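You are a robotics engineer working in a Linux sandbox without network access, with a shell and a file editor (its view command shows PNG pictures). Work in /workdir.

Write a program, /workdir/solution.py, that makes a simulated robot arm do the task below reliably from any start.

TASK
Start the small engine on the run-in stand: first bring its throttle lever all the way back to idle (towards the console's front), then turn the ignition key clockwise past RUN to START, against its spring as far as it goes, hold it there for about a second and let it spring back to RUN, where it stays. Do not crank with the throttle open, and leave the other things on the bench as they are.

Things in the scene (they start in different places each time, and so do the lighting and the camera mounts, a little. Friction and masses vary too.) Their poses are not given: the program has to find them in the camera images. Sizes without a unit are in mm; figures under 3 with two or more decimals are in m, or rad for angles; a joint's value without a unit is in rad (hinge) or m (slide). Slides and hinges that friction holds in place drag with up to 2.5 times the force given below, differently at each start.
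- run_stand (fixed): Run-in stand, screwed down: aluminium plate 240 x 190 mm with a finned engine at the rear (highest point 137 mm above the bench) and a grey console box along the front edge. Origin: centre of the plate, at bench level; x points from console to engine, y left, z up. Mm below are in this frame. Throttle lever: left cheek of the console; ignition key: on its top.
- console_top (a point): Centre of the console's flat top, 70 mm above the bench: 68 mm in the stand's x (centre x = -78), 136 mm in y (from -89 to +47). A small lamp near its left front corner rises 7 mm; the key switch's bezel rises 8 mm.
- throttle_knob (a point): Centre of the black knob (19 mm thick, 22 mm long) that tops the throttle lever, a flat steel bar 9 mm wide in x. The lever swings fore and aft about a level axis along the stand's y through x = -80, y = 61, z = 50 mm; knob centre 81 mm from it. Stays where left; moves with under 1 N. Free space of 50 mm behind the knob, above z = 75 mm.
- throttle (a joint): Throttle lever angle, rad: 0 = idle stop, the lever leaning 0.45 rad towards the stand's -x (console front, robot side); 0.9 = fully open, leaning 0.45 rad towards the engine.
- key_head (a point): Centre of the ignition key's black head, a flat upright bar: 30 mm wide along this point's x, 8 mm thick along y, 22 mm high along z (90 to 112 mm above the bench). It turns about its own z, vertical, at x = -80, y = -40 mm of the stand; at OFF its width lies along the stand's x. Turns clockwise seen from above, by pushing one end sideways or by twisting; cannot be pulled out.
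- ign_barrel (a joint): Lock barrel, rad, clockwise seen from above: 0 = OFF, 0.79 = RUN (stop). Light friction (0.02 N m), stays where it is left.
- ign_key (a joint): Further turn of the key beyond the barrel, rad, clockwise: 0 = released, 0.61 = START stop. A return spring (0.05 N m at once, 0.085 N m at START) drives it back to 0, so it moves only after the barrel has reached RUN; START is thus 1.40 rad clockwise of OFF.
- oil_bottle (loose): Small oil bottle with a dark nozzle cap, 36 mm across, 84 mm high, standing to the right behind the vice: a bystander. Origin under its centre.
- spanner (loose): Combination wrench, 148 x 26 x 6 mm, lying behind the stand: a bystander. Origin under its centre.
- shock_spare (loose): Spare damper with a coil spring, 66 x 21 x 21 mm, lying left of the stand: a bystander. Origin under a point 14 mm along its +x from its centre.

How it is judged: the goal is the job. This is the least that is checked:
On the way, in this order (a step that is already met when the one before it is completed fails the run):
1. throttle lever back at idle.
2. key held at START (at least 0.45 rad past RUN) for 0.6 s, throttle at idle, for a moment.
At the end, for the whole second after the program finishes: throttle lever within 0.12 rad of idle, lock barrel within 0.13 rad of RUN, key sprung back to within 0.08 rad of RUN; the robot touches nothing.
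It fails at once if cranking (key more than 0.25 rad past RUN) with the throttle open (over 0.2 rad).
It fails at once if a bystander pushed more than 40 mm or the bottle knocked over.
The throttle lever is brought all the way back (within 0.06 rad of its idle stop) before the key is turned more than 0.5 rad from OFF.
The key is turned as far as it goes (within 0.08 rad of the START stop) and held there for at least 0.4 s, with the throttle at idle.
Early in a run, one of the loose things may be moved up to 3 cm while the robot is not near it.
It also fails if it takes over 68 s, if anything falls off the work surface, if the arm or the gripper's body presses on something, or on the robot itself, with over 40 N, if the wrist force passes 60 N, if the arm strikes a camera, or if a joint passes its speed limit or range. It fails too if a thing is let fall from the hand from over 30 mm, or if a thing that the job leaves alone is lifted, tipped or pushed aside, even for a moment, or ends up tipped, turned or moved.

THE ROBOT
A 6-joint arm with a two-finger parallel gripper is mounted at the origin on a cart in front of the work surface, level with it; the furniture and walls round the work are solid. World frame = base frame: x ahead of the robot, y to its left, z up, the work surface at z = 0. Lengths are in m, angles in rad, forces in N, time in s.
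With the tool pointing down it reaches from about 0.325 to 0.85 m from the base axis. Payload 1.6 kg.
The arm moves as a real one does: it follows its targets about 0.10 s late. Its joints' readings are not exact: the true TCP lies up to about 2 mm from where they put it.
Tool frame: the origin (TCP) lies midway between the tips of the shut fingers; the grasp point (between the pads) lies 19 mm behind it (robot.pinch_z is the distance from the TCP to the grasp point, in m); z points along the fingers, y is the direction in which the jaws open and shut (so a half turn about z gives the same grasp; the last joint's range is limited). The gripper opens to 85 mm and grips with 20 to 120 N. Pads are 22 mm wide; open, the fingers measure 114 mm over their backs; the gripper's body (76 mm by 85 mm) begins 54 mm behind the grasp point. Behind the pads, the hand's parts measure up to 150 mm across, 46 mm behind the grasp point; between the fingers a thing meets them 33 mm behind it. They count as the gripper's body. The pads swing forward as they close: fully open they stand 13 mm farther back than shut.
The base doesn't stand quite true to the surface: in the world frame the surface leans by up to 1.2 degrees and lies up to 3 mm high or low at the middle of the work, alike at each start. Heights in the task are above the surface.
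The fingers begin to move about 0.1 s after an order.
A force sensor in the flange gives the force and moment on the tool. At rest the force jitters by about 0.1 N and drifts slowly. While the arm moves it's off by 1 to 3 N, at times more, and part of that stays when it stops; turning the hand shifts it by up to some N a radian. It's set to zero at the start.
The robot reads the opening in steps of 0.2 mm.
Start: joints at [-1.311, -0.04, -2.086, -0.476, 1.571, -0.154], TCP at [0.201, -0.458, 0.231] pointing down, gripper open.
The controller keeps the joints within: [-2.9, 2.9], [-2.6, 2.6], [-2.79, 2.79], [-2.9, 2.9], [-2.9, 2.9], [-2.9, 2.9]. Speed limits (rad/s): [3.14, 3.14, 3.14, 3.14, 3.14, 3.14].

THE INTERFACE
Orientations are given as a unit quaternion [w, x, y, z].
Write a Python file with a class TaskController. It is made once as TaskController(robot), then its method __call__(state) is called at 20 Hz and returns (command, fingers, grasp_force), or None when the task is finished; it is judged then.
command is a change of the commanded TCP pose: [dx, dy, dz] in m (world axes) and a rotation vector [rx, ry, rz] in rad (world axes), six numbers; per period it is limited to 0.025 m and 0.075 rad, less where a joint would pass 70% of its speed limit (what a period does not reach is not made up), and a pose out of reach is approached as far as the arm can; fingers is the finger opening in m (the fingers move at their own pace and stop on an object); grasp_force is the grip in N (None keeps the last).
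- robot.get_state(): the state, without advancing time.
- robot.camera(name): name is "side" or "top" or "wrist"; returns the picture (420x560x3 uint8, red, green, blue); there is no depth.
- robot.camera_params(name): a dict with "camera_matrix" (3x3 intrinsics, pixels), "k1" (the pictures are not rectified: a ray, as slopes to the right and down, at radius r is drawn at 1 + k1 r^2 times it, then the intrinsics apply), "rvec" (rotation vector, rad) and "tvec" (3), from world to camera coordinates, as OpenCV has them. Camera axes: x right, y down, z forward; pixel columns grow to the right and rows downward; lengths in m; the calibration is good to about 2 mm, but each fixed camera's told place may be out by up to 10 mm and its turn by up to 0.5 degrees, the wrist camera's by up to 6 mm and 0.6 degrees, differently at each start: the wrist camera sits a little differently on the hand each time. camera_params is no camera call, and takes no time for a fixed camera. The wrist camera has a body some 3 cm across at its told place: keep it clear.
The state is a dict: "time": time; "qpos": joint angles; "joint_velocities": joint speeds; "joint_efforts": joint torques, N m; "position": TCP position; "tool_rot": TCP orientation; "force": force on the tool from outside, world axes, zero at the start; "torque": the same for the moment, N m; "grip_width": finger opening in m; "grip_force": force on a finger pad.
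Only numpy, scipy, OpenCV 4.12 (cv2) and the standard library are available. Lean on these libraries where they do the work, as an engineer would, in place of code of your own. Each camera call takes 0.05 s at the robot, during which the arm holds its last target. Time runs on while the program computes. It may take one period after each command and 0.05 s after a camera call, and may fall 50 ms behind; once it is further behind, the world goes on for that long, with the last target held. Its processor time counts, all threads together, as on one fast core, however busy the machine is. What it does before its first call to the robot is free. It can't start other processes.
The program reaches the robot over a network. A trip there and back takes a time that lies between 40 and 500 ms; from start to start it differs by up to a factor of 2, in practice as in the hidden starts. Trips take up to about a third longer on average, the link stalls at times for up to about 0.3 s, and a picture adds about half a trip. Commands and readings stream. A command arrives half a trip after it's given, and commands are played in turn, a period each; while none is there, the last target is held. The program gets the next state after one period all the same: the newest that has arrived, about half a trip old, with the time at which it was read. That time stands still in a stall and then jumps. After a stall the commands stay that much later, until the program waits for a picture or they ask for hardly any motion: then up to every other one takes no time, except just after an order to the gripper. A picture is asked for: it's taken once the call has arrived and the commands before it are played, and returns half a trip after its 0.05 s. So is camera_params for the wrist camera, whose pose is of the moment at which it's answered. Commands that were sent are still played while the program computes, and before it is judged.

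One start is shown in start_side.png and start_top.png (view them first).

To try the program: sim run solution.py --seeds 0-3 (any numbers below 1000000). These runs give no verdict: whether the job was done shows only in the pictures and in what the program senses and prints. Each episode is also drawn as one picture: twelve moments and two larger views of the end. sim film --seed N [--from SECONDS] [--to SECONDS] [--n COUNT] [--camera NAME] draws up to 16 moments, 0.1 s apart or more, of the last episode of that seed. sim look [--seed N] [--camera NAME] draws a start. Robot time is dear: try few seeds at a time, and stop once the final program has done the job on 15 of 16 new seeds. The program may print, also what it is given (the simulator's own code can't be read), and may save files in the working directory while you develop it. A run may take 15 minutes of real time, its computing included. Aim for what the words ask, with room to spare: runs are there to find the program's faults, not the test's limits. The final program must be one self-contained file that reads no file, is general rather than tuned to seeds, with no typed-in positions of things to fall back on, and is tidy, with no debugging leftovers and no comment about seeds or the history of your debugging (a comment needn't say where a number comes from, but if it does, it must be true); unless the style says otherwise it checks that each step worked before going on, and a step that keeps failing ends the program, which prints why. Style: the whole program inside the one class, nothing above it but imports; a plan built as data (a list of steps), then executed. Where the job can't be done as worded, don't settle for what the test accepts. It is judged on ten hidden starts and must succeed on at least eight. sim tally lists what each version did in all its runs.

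View /workdir/start_side.png

View /workdir/start_top.png

```bash
cd /workdir; ls -la; sim --help; sim run --help; sim look --help; sim film --help; nproc; python -V
```

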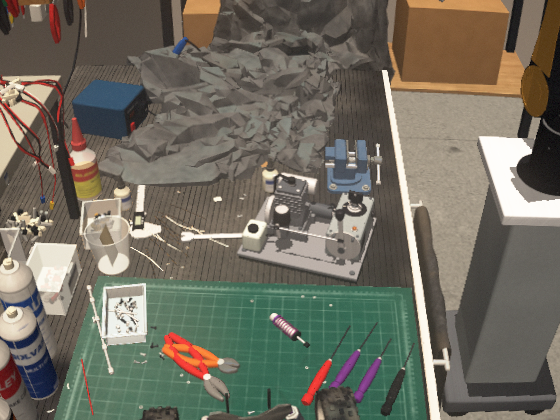

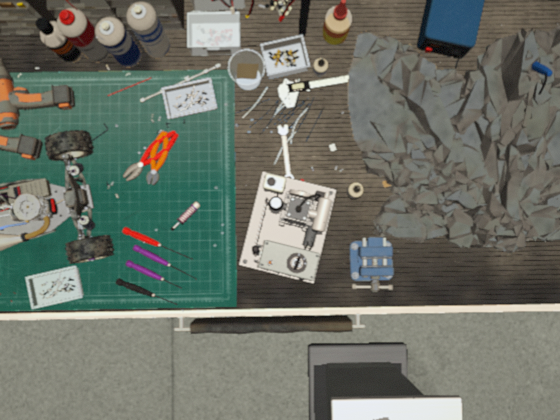

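```text
total 768
drwxr-xr-x  3 agent agent   4096 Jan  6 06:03 .
drwxr-xr-x 23 root  root    4096 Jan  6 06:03 ..
drwxr-xr-x  2 agent agent   4096 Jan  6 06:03 pics
-rw-r--r--  1 agent agent 400384 Jan  1  1970 start_side.png
-rw-r--r--  1 agent agent 369014 Jan  1  1970 start_top.png
usage: sim [-h] {run,look,film,tally} ...

positional arguments:
  {run,look,film,tally}

options:
  -h, --help            show this help message and exit
usage: sim run [-h] [--seeds SEEDS] [--film] program

positional arguments:
  program

options:
  -h, --help     show this help message and exit
  --seeds SEEDS
  --film
usage: sim look [-h] [--seed SEED] [--camera CAMERA]

options:
  -h, --help       show this help message and exit
  --seed SEED
  --camera CAMERA
usage: sim film [-h] [--seed SEED] [--from START] [--to STOP] [--n N]
                [--camera CAMERA]

options:
  -h, --help       show this help message and exit
  --seed SEED
  --from START
  --to STOP
  --n N
  --camera CAMERA
4
Python 3.13.15
```

```bash
cd /workdir; for s in 1 2 3 4 5 6; do sim look --seed $s --camera top; done; sim look --seed 1 --camera wrist; sim look --seed 1 --camera side; ls pics; sim tally
```

```text
picture: /workdir/pics/look_1.png
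picture: /workdir/pics/look_2.png
picture: /workdir/pics/look_3.png
picture: /workdir/pics/look_4.png
picture: /workdir/pics/look_5.png
picture: /workdir/pics/look_6.png
picture: /workdir/pics/look_7.png
picture: /workdir/pics/look_8.png
look_1.png
look_2.png
look_3.png
look_4.png
look_5.png
look_6.png
look_7.png
look_8.png
no runs yet
```

```bash
cd /workdir; python -c "
import cv2,numpy as np
I=[cv2.imread(f'pics/look_{i}.png') for i in range(1,9)]
print([i.shape for i in I])
I=[cv2.resize(i,(560,420)) for i in I]
I.append(I[0]*0)
cv2.imwrite('m.png',np.vstack([np.hstack(I[i:i+3]) for i in (0,3,6)]))
a=cv2.imread('start_top.png')[160:300,220:410];b=cv2.imread('start_side.png')[140:290,220:400]
cv2.imwrite('z.png',np.hstack([cv2.resize(a,(950,700),interpolation=cv2.INTER_CUBIC),cv2.resize(b,(840,700),interpolation=cv2.INTER_CUBIC)]))
"
```

View /workdir/m.png

View /workdir/z.png

```text
[(420, 560, 3), (420, 560, 3), (420, 560, 3), (420, 560, 3), (420, 560, 3), (420, 560, 3), (420, 560, 3), (420, 560, 3)]
```

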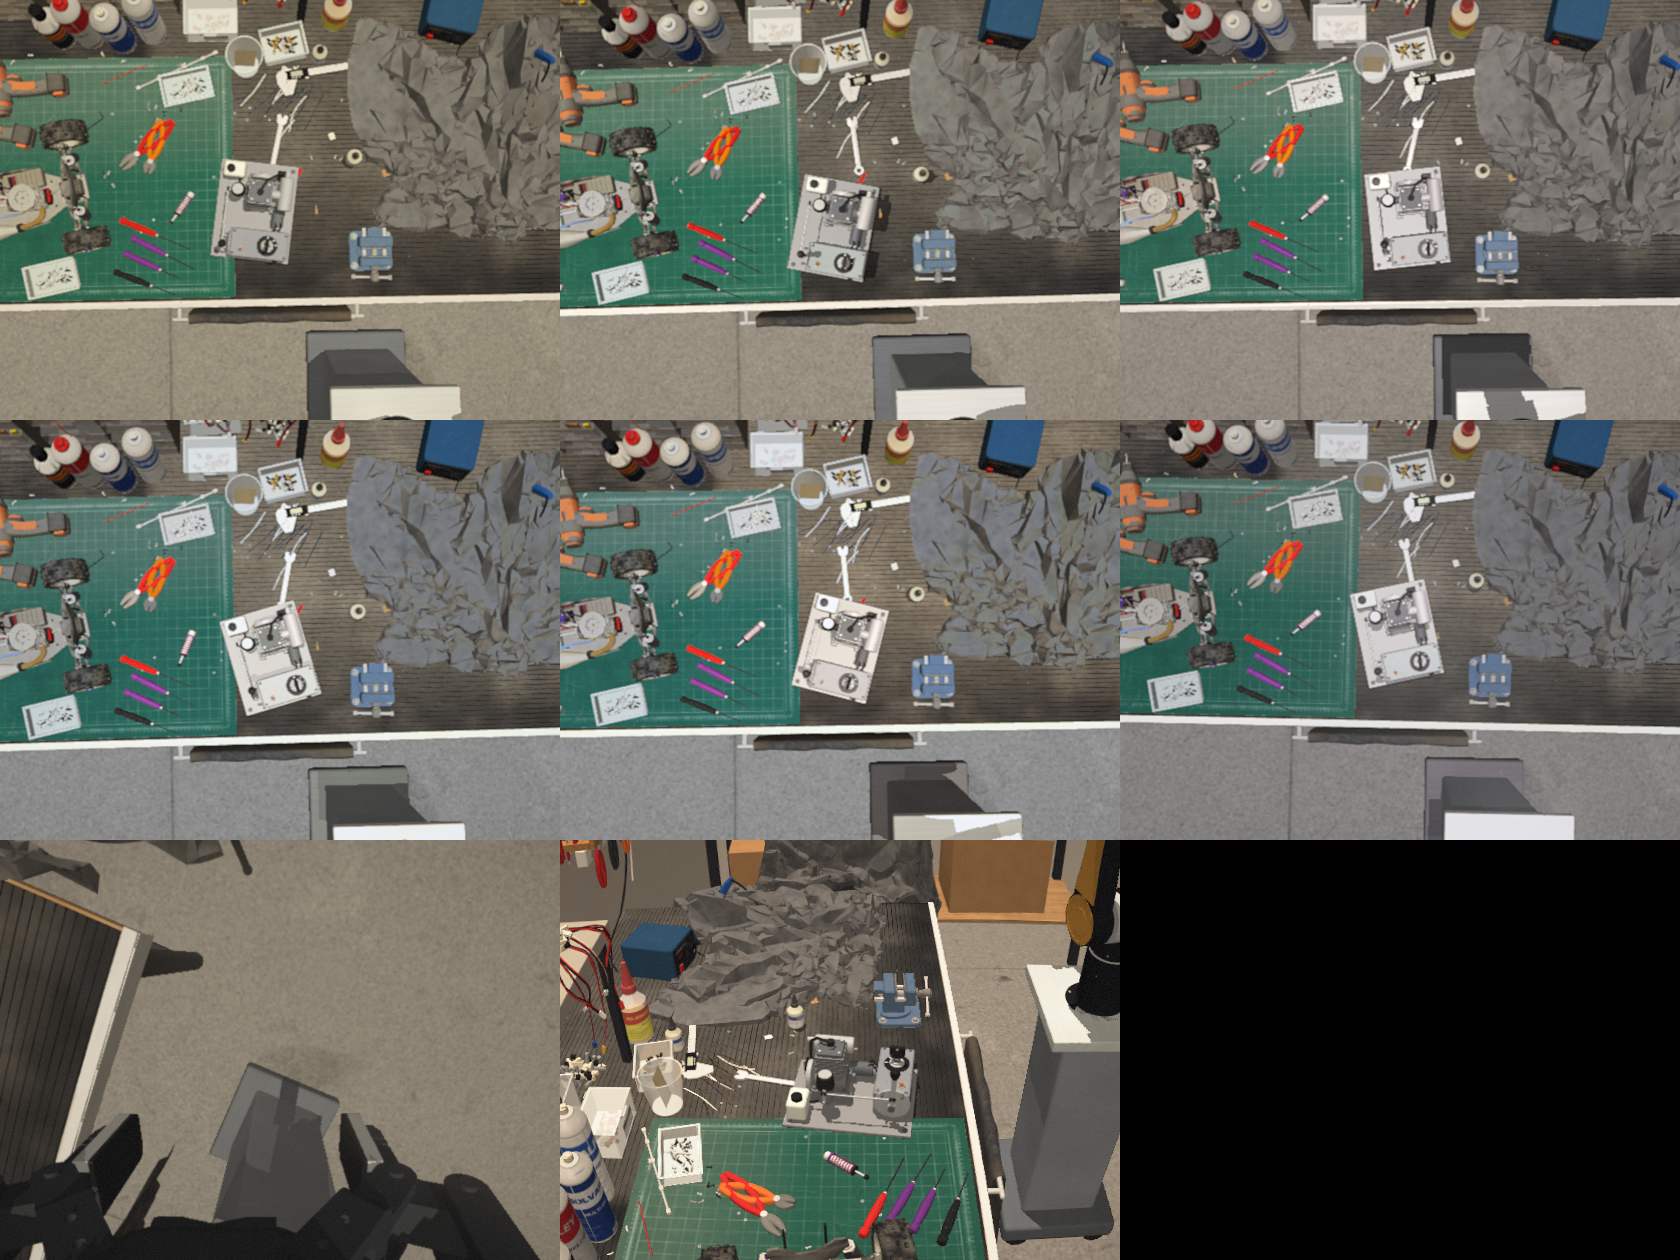

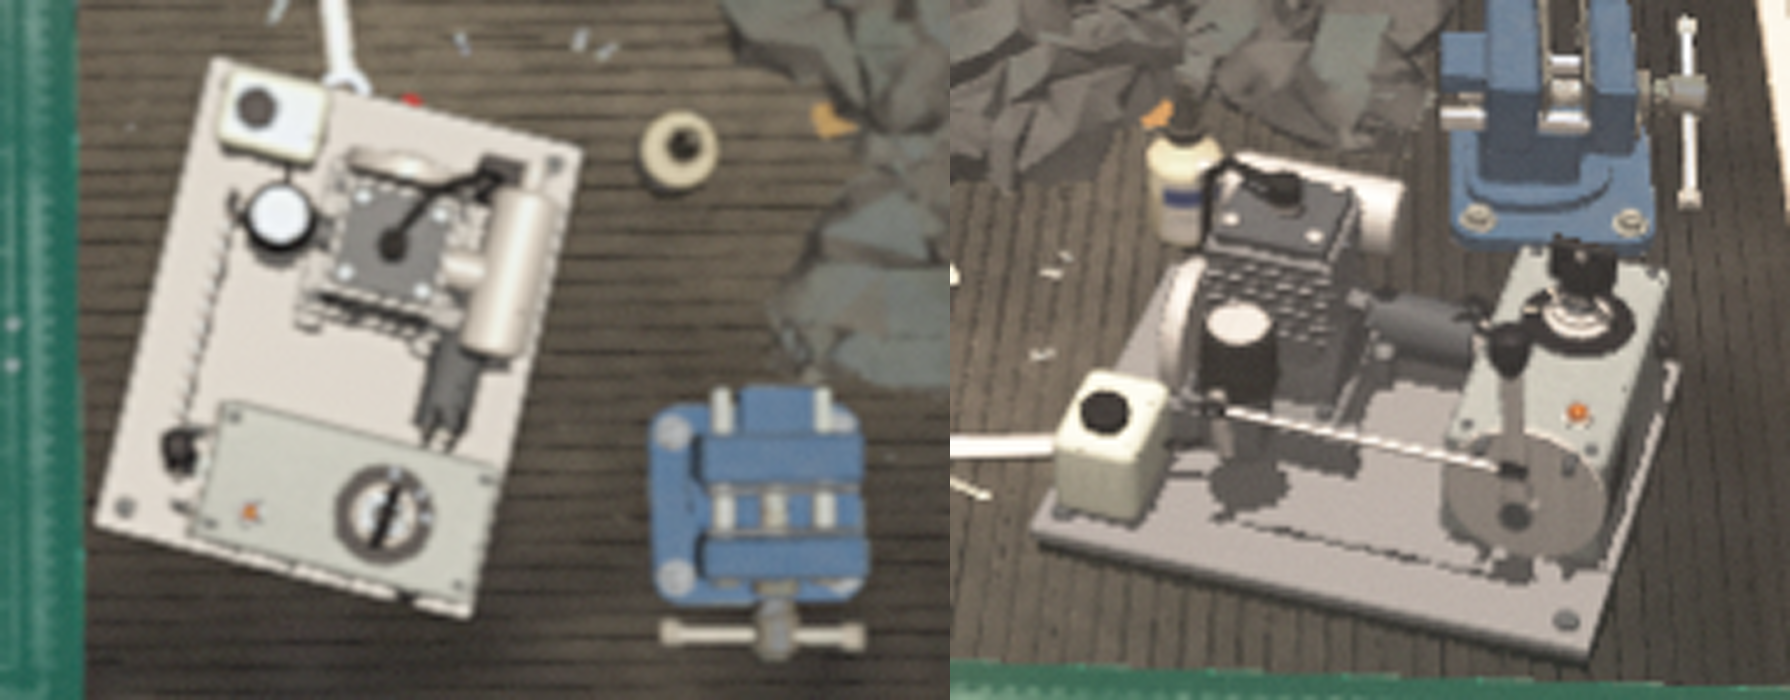

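```bash
cd /workdir; mkdir -p d; cat > probe0.py <<'E'
import numpy as np, cv2, pickle, time
from scipy.spatial.transform import Rotation as R
class TaskController:
    def __init__(s, robot):
        s.r=robot
    def __call__(s, st):
        np.set_printoptions(precision=4,suppress=True)
        print(st); print(s.r.pinch_z, [a for a in dir(s.r) if a[0]!='_'])
        d={'st':st}
        for n in ('top','side','wrist'):
            p=s.r.camera_params(n); d[n]=(s.r.camera(n),p); print(n,p)
            Rc=R.from_rotvec(np.ravel(p['rvec'])).as_matrix(); c=-Rc.T@np.ravel(p['tvec']); print('centre',c,'axes',Rc)
            print(s.r.get_state()['time'])
        Rt=R.from_quat(st['tool_rot'],scalar_first=True).as_matrix()
        print(Rt); print('cam in tool',Rt.T@(c-st['position']),Rt.T@Rc.T)
        pickle.dump(d,open('d/p0.pkl','wb'))
        return None
E
sim run probe0.py --seeds 0
```

```text
seed 0: ran (2.05 s)
  peaks (forces smoothed over 0.04 s; joint_speed as a share of its limit): {'wrist_N': 0.01, 'joint_speed': 0.0}
  printed:
    {'time': 0.0, 'qpos': array([-1.312 , -0.0398, -2.0863, -0.4734,  1.5691, -0.1538]), 'joint_velocities': array([ 0.0012, -0.0009, -0.0028, -0.0016, -0.0022, -0.0001]), 'joint_efforts': array([  0.1518, -19.4718,  19.8173,  -4.3233,   0.0075,   0.008 ]), 'position': array([ 0.2   , -0.4576,  0.2308]), 'tool_rot': array([-0.0002,  0.837 , -0.5472, -0.0014]), 'force': array([0., 0., 0.]), 'torque': array([-0.0001, -0.001 ,  0.0006]), 'grip_force': 0.0, 'grip_width': 0.08541}
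    0.0187 ['IKError', 'camera', 'camera_params', 'get_state', 'pinch_z']
    top {'camera_matrix': array([[567.8952,   0.    , 277.0848],
           [  0.    , 567.8952, 211.406 ],
           [  0.    ,   0.    ,   1.    ]]), 'k1': 0.005916412078655322, 'rvec': array([ 2.1976, -2.1984,  0.0333]), 'tvec': array([0.3081, 0.6209, 1.3906])}
    centre [0.567  0.2964 1.4159] axes [[-0.0002 -1.     -0.0082]
     [-0.9993  0.0005 -0.0385]
     [ 0.0385  0.0082 -0.9992]]
    0.1667
    side {'camera_matrix': array([[701.4681,   0.    , 290.9139],
           [  0.    , 701.4681, 204.2697],
           [  0.    ,   0.    ,   1.    ]]), 'k1': -0.28882044371653876, 'rvec': array([-0.0316,  2.8328, -1.3576]), 'tvec': array([ 0.5996, -0.0881,  1.601 ])}
    centre [0.5841 1.3138 0.929 ] axes [[-0.9998 -0.0181  0.0088]
     [-0.0182  0.6263 -0.7794]
     [ 0.0086 -0.7794 -0.6265]]
    0.375
    wrist {'camera_matrix': array([[336.064 ,   0.    , 276.2744],
           [  0.    , 336.064 , 210.7031],
           [  0.    ,   0.    ,   1.    ]]), 'k1': -0.03369478244489278, 'rvec': array([-0.6229,  2.9865,  0.4324]), 'tvec': array([-0.0111,  0.4428,  0.5191])}
    centre [ 0.2192 -0.5284  0.372 ] axes [[-0.9165 -0.4     0.0017]
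     [-0.3831  0.879   0.284 ]
     [-0.1151  0.2596 -0.9588]]
    0.7
    [[ 0.401  -0.9161 -0.0022]
     [-0.9161 -0.401   0.0018]
     [-0.0026  0.0013 -1.    ]]
    cam in tool [ 0.0722  0.011  -0.1414] [[-0.0011 -0.9596 -0.2815]
     [ 1.     -0.0012  0.    ]
     [-0.0004 -0.2815  0.9596]]
1 run
```

```bash
cd /workdir; cat > coarse.py <<'E'
import numpy as np, cv2, pickle, time
from scipy.spatial.transform import Rotation as R
def project(P,p):
    return cv2.projectPoints(np.asarray(P,float).reshape(-1,3),np.asarray(p['rvec'],float),np.asarray(p['tvec'],float),np.asarray(p['camera_matrix'],float),np.array([p['k1'],0,0,0.]))[0].reshape(-1,2)
def plan(img,p,xs,ys,z):
    X,Y=np.meshgrid(xs,ys,indexing='ij')
    uv=project(np.c_[X.ravel(),Y.ravel(),np.full(X.size,z)],p).reshape(*X.shape,2).astype(np.float32)
    return cv2.remap(img,uv,None,cv2.INTER_LINEAR)
def find(img,p):
    s=.003
    xs=np.arange(.2,1.0,s); ys=np.arange(-.45,.75,s)
    top=plan(img,p,xs,ys,.03).min(2).astype(np.float32)
    g=np.arange(-58,59)*s
    X,Y=np.meshgrid(g,g,indexing='ij'); res=[]
    for yaw in np.arange(-1.2,1.21,.04):
        x=X*np.cos(yaw)+Y*np.sin(yaw); y=-X*np.sin(yaw)+Y*np.cos(yaw)
        plate=(abs(x)<.12)&(abs(y)<.095); rim=(abs(x)<.14)&(abs(y)<.115)&~plate
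        eng=(x>-.03)&(x<.1)&(abs(y)<.07)
        r=np.hypot(x+.08,y+.04)
        t=plate*1.; t[eng]=.5; t[r<.024]=.3
        m=plate|rim
        t=(t-t[m].mean())*m
        sc=cv2.matchTemplate(top,t.astype(np.float32),cv2.TM_CCOEFF_NORMED)
        _,v,_,(j,i)=cv2.minMaxLoc(sc); res.append((v,xs[i+58],ys[j+58],yaw))
    return max(res)
if __name__=='__main__':
    d=pickle.load(open('d/p0.pkl','rb')); p=d['top'][1]; out=[]
    for im in [d['top'][0]]+[cv2.imread(f'pics/look_{i}.png')[...,::-1].copy() for i in range(1,7)]+[cv2.imread('start_top.png')[...,::-1].copy()]:
        t=time.process_time(); v,x,y,a=find(im,p); print(np.round([v,x,y,a],3),time.process_time()-t)
        Rz=R.from_rotvec([0,0,a]).as_matrix()
        im=cv2.resize(im,None,fx=3,fy=3)
        for P in ([[-.12,-.095,.01],[.12,-.095,.01],[.12,.095,.01],[-.12,.095,.01]],[[-.112,-.089,.07],[-.044,-.089,.07],[-.044,.047,.07],[-.112,.047,.07]]):
            cv2.polylines(im,[((project(np.array(P)@Rz.T+[x,y,0],p)+.5)*3).astype(np.int32)],True,(255,0,0))
        out.append(im[420:900,600:1050,::-1])
    cv2.imwrite('m.png',np.vstack([np.hstack(out[:4]),np.hstack(out[4:])]))
E
python coarse.py
```

View /workdir/m.png

```text
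[ 0.535  0.581  0.282 -0.28 ] 0.7876349229999999
[ 0.526  0.623  0.363 -0.12 ] 0.29884470799999985
[ 0.523  0.581  0.318 -0.16 ] 0.24004226500000003
[0.535 0.605 0.285 0.12 ] 0.24485852799999996
[0.536 0.557 0.324 0.28 ] 0.22257641900000014
[ 0.512  0.584  0.3   -0.24 ] 0.21849899899999992
[0.519 0.617 0.309 0.2  ] 0.2160135649999999
[ 0.542  0.584  0.282 -0.24 ] 0.23479796200000003
```

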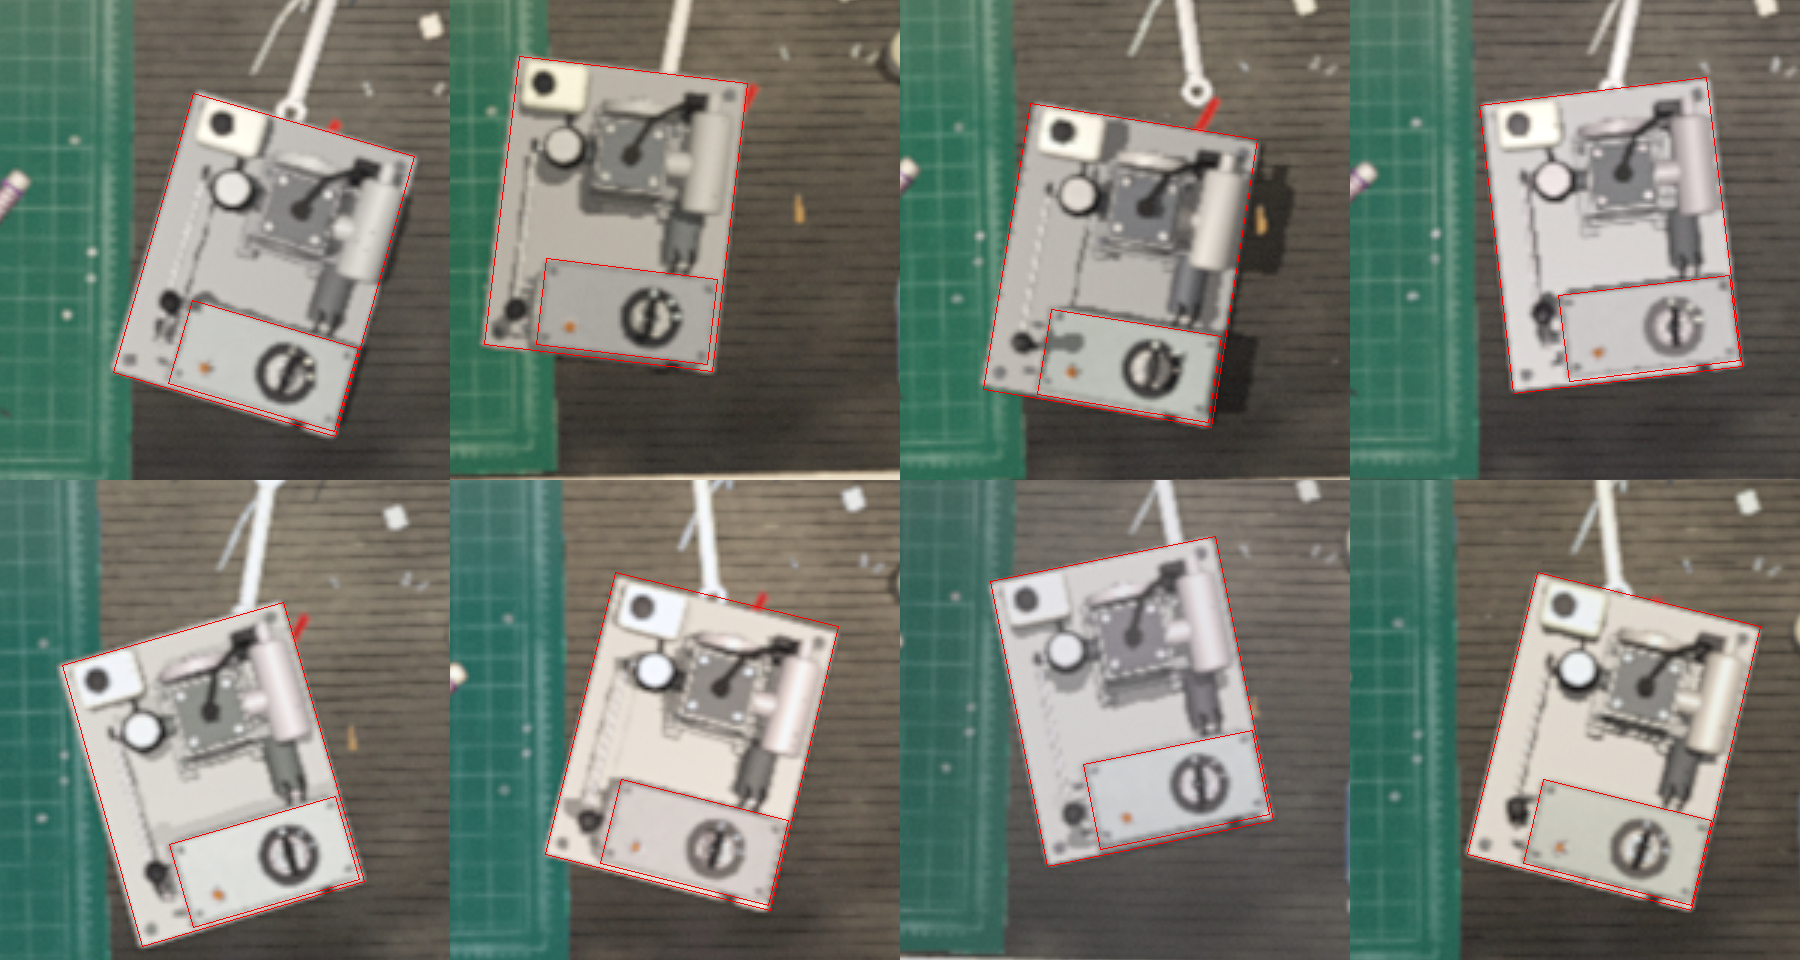

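```bash
cd /workdir; (sed '/^if __name__/,$d' coarse.py; cat <<'E'
class TaskController:
    def __init__(s, robot):
        s.r=robot; s.g=s.run(); s.w=.085
    def __call__(s, st):
        s.st=st
        c=next(s.g,None)
        return None if c is None else (c,s.w,20)
    def move(s,p,yaw,v=.3,w=1.0):
        Rg=R.from_rotvec([0,0,yaw])*R.from_rotvec([np.pi,0,0])
        dp=np.array(p)-s.p; dr=(Rg*s.R.inv()).as_rotvec()
        n=int(max(np.linalg.norm(dp)/v,np.linalg.norm(dr)/w,.2)*1.57/.05)+1
        for f in np.diff((1-np.cos(np.linspace(0,np.pi,n+1)))/2): yield np.r_[dp*f,dr*f]
        s.p=np.array(p); s.R=Rg
    def run(s):
        np.set_printoptions(precision=4,suppress=True,linewidth=150)
        s.p=s.st['position'].copy(); s.R=R.from_quat(s.st['tool_rot'],scalar_first=True)
        v,x,y,a=find(s.r.camera('top'),s.r.camera_params('top')); print(v,x,y,a)
        Rz=R.from_rotvec([0,0,a]).as_matrix(); W=lambda q:Rz@q+[x,y,0]
        D=[]
        yield from s.move([.45,-.1,.3],-.3)
        for q,da in (([-.09,-.0,.2],0),([-.08,-.01,.18],-1.2),([-.08,-.01,.18],1.2),([-.08,-.04,.14],0),([-.08,-.04,.14],-1.4)):
            yield from s.move(W(q),a+da)
            for i in range(16):
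                yield np.zeros(6)
                if da==0 and i%2: print(s.st['time'],(s.st['position']-s.p)*1e3,s.st['force'],s.st['torque'])
            im=s.r.camera('wrist'); p=s.r.camera_params('wrist'); st=s.r.get_state()
            print(st['time'],st['qpos'],st['position']-s.p,st['force'],st['torque'])
            D.append((im,p,st))
        s.w=0
        for i in range(30): yield np.zeros(6)
        D.append((s.r.camera('wrist'),s.r.camera_params('wrist'),s.r.get_state()))
        pickle.dump(((x,y,a),D,s.r.camera('side')),open(f'd/w_{x:.3f}_{y:.3f}.pkl','wb'))
E
) > probe1.py; sim run probe1.py --seeds 2-3; ls d; python -c "
import pickle,glob,cv2,numpy as np
o=[]
for f in sorted(glob.glob('d/w_*')):
    _,D,s=pickle.load(open(f,'rb')); o+=[np.hstack([d[0] for d in D[:3]]),np.hstack([d[0] for d in D[3:]])]
cv2.imwrite('m.png',np.vstack(o)[...,::-1])"
```

View /workdir/m.png

```text
seed 2: ran (24.01 s, 0.28 s of it while the program computed)
  peaks (forces smoothed over 0.04 s; joint_speed as a share of its limit): {'wrist_N': 1.32, 'joint_speed': 0.32}
  printed:
    0.5366246104240417 0.5660000000000003 0.30900000000000066 -0.19999999999999907
    5.1917 [ 0.2158 -2.7551  1.0283] [ 0.191   1.8888 -0.2319] [ 0.0153 -0.0056 -0.0149]
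    5.2917 [ 0.6513 -0.4651  0.5105] [-0.2432  2.0049 -0.012 ] [ 0.0067 -0.0016 -0.0035]
    5.3917 [ 0.9095 -0.2143  0.5171] [-0.3265  1.5483  0.0903] [-0.023  -0.0116 -0.0193]
    5.4917 [ 0.9817 -0.1976  0.5533] [-0.2214  1.8235  0.2377] [-0.0204 -0.0042 -0.0037]
    5.5917 [ 0.9981 -0.1933  0.5365] [-0.4449  1.6988  0.0927] [-0.0246  0.0004 -0.0076]
    5.6917 [ 1.0179 -0.2085  0.5269] [-0.3498  1.858   0.3329] [-0.0116  0.002  -0.0145]
    5.7917 [ 1.0298 -0.2048  0.5183] [-0.3923  1.7288  0.085 ] [-0.0237  0.0058 -0.0169]
    5.8917 [ 1.0338 -0.2221  0.5055] [-0.4524  1.6828  0.5395] [-0.0282 -0.0127 -0.011 ]
    6.225 [ 0.4664  0.2151 -1.909  -0.5562  1.5703  0.6654] [ 0.001  -0.0002  0.0005] [-0.3339  1.7872  0.4538] [-0.0236 -0.0078 -0.0105]
    9.2667 [ 0.4429  0.2476 -1.9351 -0.6125  1.5679  1.8419] [ 0.001  -0.0002  0.0005] [-0.0199 -0.7116  0.2322] [0.008  0.0124 0.0137]
    14.2083 [ 0.4408  0.2476 -1.9365 -0.6143  1.5733 -0.5607] [ 0.001  -0.0002  0.0002] [-2.0981  2.9369 -0.1477] [-0.0232 -0.0155  0.0214]
    16.2083 [1.9489 0.7283 3.2671] [0.5794 1.8315 0.1343] [-0.0271  0.0159 -0.0131]
    16.3083 [1.5465 0.2573 2.0588] [0.2123 2.0644 0.4422] [-0.0253 -0.0121 -0.0194]
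    16.4083 [1.3422 0.0655 1.4069] [0.2049 1.9257 0.0148] [-0.008   0.0119 -0.0169]
    16.5083 [ 1.2031 -0.0297  1.0067] [0.391  1.9259 0.2365] [-0.0163  0.0164 -0.0147]
    16.6083 [ 1.1252 -0.0872  0.7834] [0.1003 2.3213 0.0716] [-0.024   0.0187 -0.0085]
    16.7083 [ 1.0823 -0.1287  0.6546] [0.2046 1.9893 0.1565] [-0.0298  0.0047 -0.0015]
    16.8083 [ 1.0584 -0.1547  0.5859] [0.4056 1.8181 0.0391] [-0.0089  0.0152 -0.0173]
    16.9083 [ 1.0508 -0.169   0.5548] [0.3285 1.8772 0.3143] [-0.0056  0.0195 -0.0084]
    17.25 [ 0.3987  0.2745 -2.0507 -0.7573  1.5705  0.5979] [ 0.001  -0.0002  0.0005] [ 0.2087  1.9023 -0.0149] [-0.0149  0.0104 -0.0002]
    20.5833 [ 0.3997  0.2749 -2.0479 -0.7521  1.5678  1.9985] [ 0.001  -0.0002  0.0005] [-0.6687 -0.9023 -0.2225] [ 0.0206 -0.0053  0.013 ]
seed 3: ran (24.18 s, 0.22 s of it while the program computed)
  peaks (forces smoothed over 0.04 s; joint_speed as a share of its limit): {'wrist_N': 0.95, 'joint_speed': 0.32}
  printed:
    0.5348631739616394 0.5810000000000004 0.2670000000000006 0.08000000000000118
    4.8667 [-0.2828 -4.2126  1.3348] [-2.2303  0.8452 -0.6422] [0.0292 0.0278 0.0019]
    4.9667 [ 0.4601 -0.7291  0.4704] [-2.4404  0.2023 -0.8303] [0.0181 0.039  0.0083]
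    5.0667 [ 0.8165 -0.1693  0.4312] [-1.902  -0.3767 -0.5358] [ 0.0037  0.0243 -0.0021]
    5.1667 [ 0.9514 -0.1655  0.5267] [-2.0963 -0.16   -0.9212] [ 0.0123  0.0292 -0.0095]
    5.2667 [ 0.9819 -0.1814  0.5289] [-1.9894 -0.1701 -0.8919] [ 0.0026  0.0243 -0.0157]
    5.3667 [ 1.0011 -0.188   0.5323] [-2.0459 -0.0003 -0.6202] [-0.0043  0.045  -0.0076]
    5.4667 [ 1.0137 -0.1928  0.5122] [-2.1472 -0.0333 -0.7338] [-0.0119  0.0416  0.0094]
    5.5583 [ 1.0145 -0.1869  0.5143] [-2.0247 -0.0074 -0.8072] [ 0.0047  0.038  -0.0139]
    5.9833 [ 0.347   0.1573 -1.9804 -0.5697  1.5714  0.2658] [ 0.001  -0.0002  0.0005] [-2.0477  0.0811 -0.5016] [-0.0046  0.0233 -0.0019]
    9.0917 [ 0.3261  0.2046 -1.9915 -0.6269  1.5684  1.4454] [ 0.001  -0.0002  0.0005] [-0.3966 -0.076  -0.4935] [ 0.0155  0.005  -0.0005]
    14.1 [ 0.324   0.2046 -1.9909 -0.6249  1.5737 -0.9575] [ 0.001  -0.0002  0.0004] [-3.2285 -1.4526 -0.4267] [-0.02    0.0485  0.0172]
    16.1083 [1.8338 0.7586 2.4421] [-2.4688  0.1936 -0.765 ] [ 0.0075  0.0287 -0.0074]
    16.2 [1.6    0.2502 1.578 ] [-2.1129  0.223  -0.1407] [-0.0043  0.0283 -0.0009]
    16.3083 [1.364  0.0474 1.0784] [-2.0563  0.332   0.0551] [0.0222 0.04   0.0088]
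    16.4083 [ 1.229  -0.0434  0.8535] [-2.3658  0.0098  0.1005] [-0.0034  0.0189 -0.0036]
    16.5083 [ 1.1463 -0.0998  0.7057] [-2.121   0.0131 -0.2133] [0.0052 0.0234 0.0039]
    16.6083 [ 1.0905 -0.1263  0.6203] [-2.1509  0.4562 -0.1498] [ 0.0017  0.036  -0.0053]
    16.7083 [ 1.0501 -0.1502  0.5592] [-2.3339  0.0746 -0.0751] [ 0.0079  0.0437 -0.0004]
    16.8 [ 1.0362 -0.1664  0.5339] [-2.1869  0.2465 -0.4514] [0.0021 0.0325 0.0096]
    17.2167 [ 0.2718  0.2572 -2.0745 -0.7637  1.5716  0.1909] [ 0.001  -0.0002  0.0005] [-2.3325  0.3136 -0.0488] [0.0111 0.0382 0.0041]
    20.6333 [ 0.2732  0.2577 -2.0728 -0.7608  1.5681  1.592 ] [ 0.001  -0.0002  0.0005] [ 0.1398 -0.1345 -0.3013] [ 0.0017  0.0071 -0.0029]
seed 2 drawn, picture: /workdir/pics/film_3_2.png
seed 3 drawn, picture: /workdir/pics/film_3_3.png
2 run
p0.pkl
w_0.566_0.309.pkl
w_0.581_0.267.pkl
```

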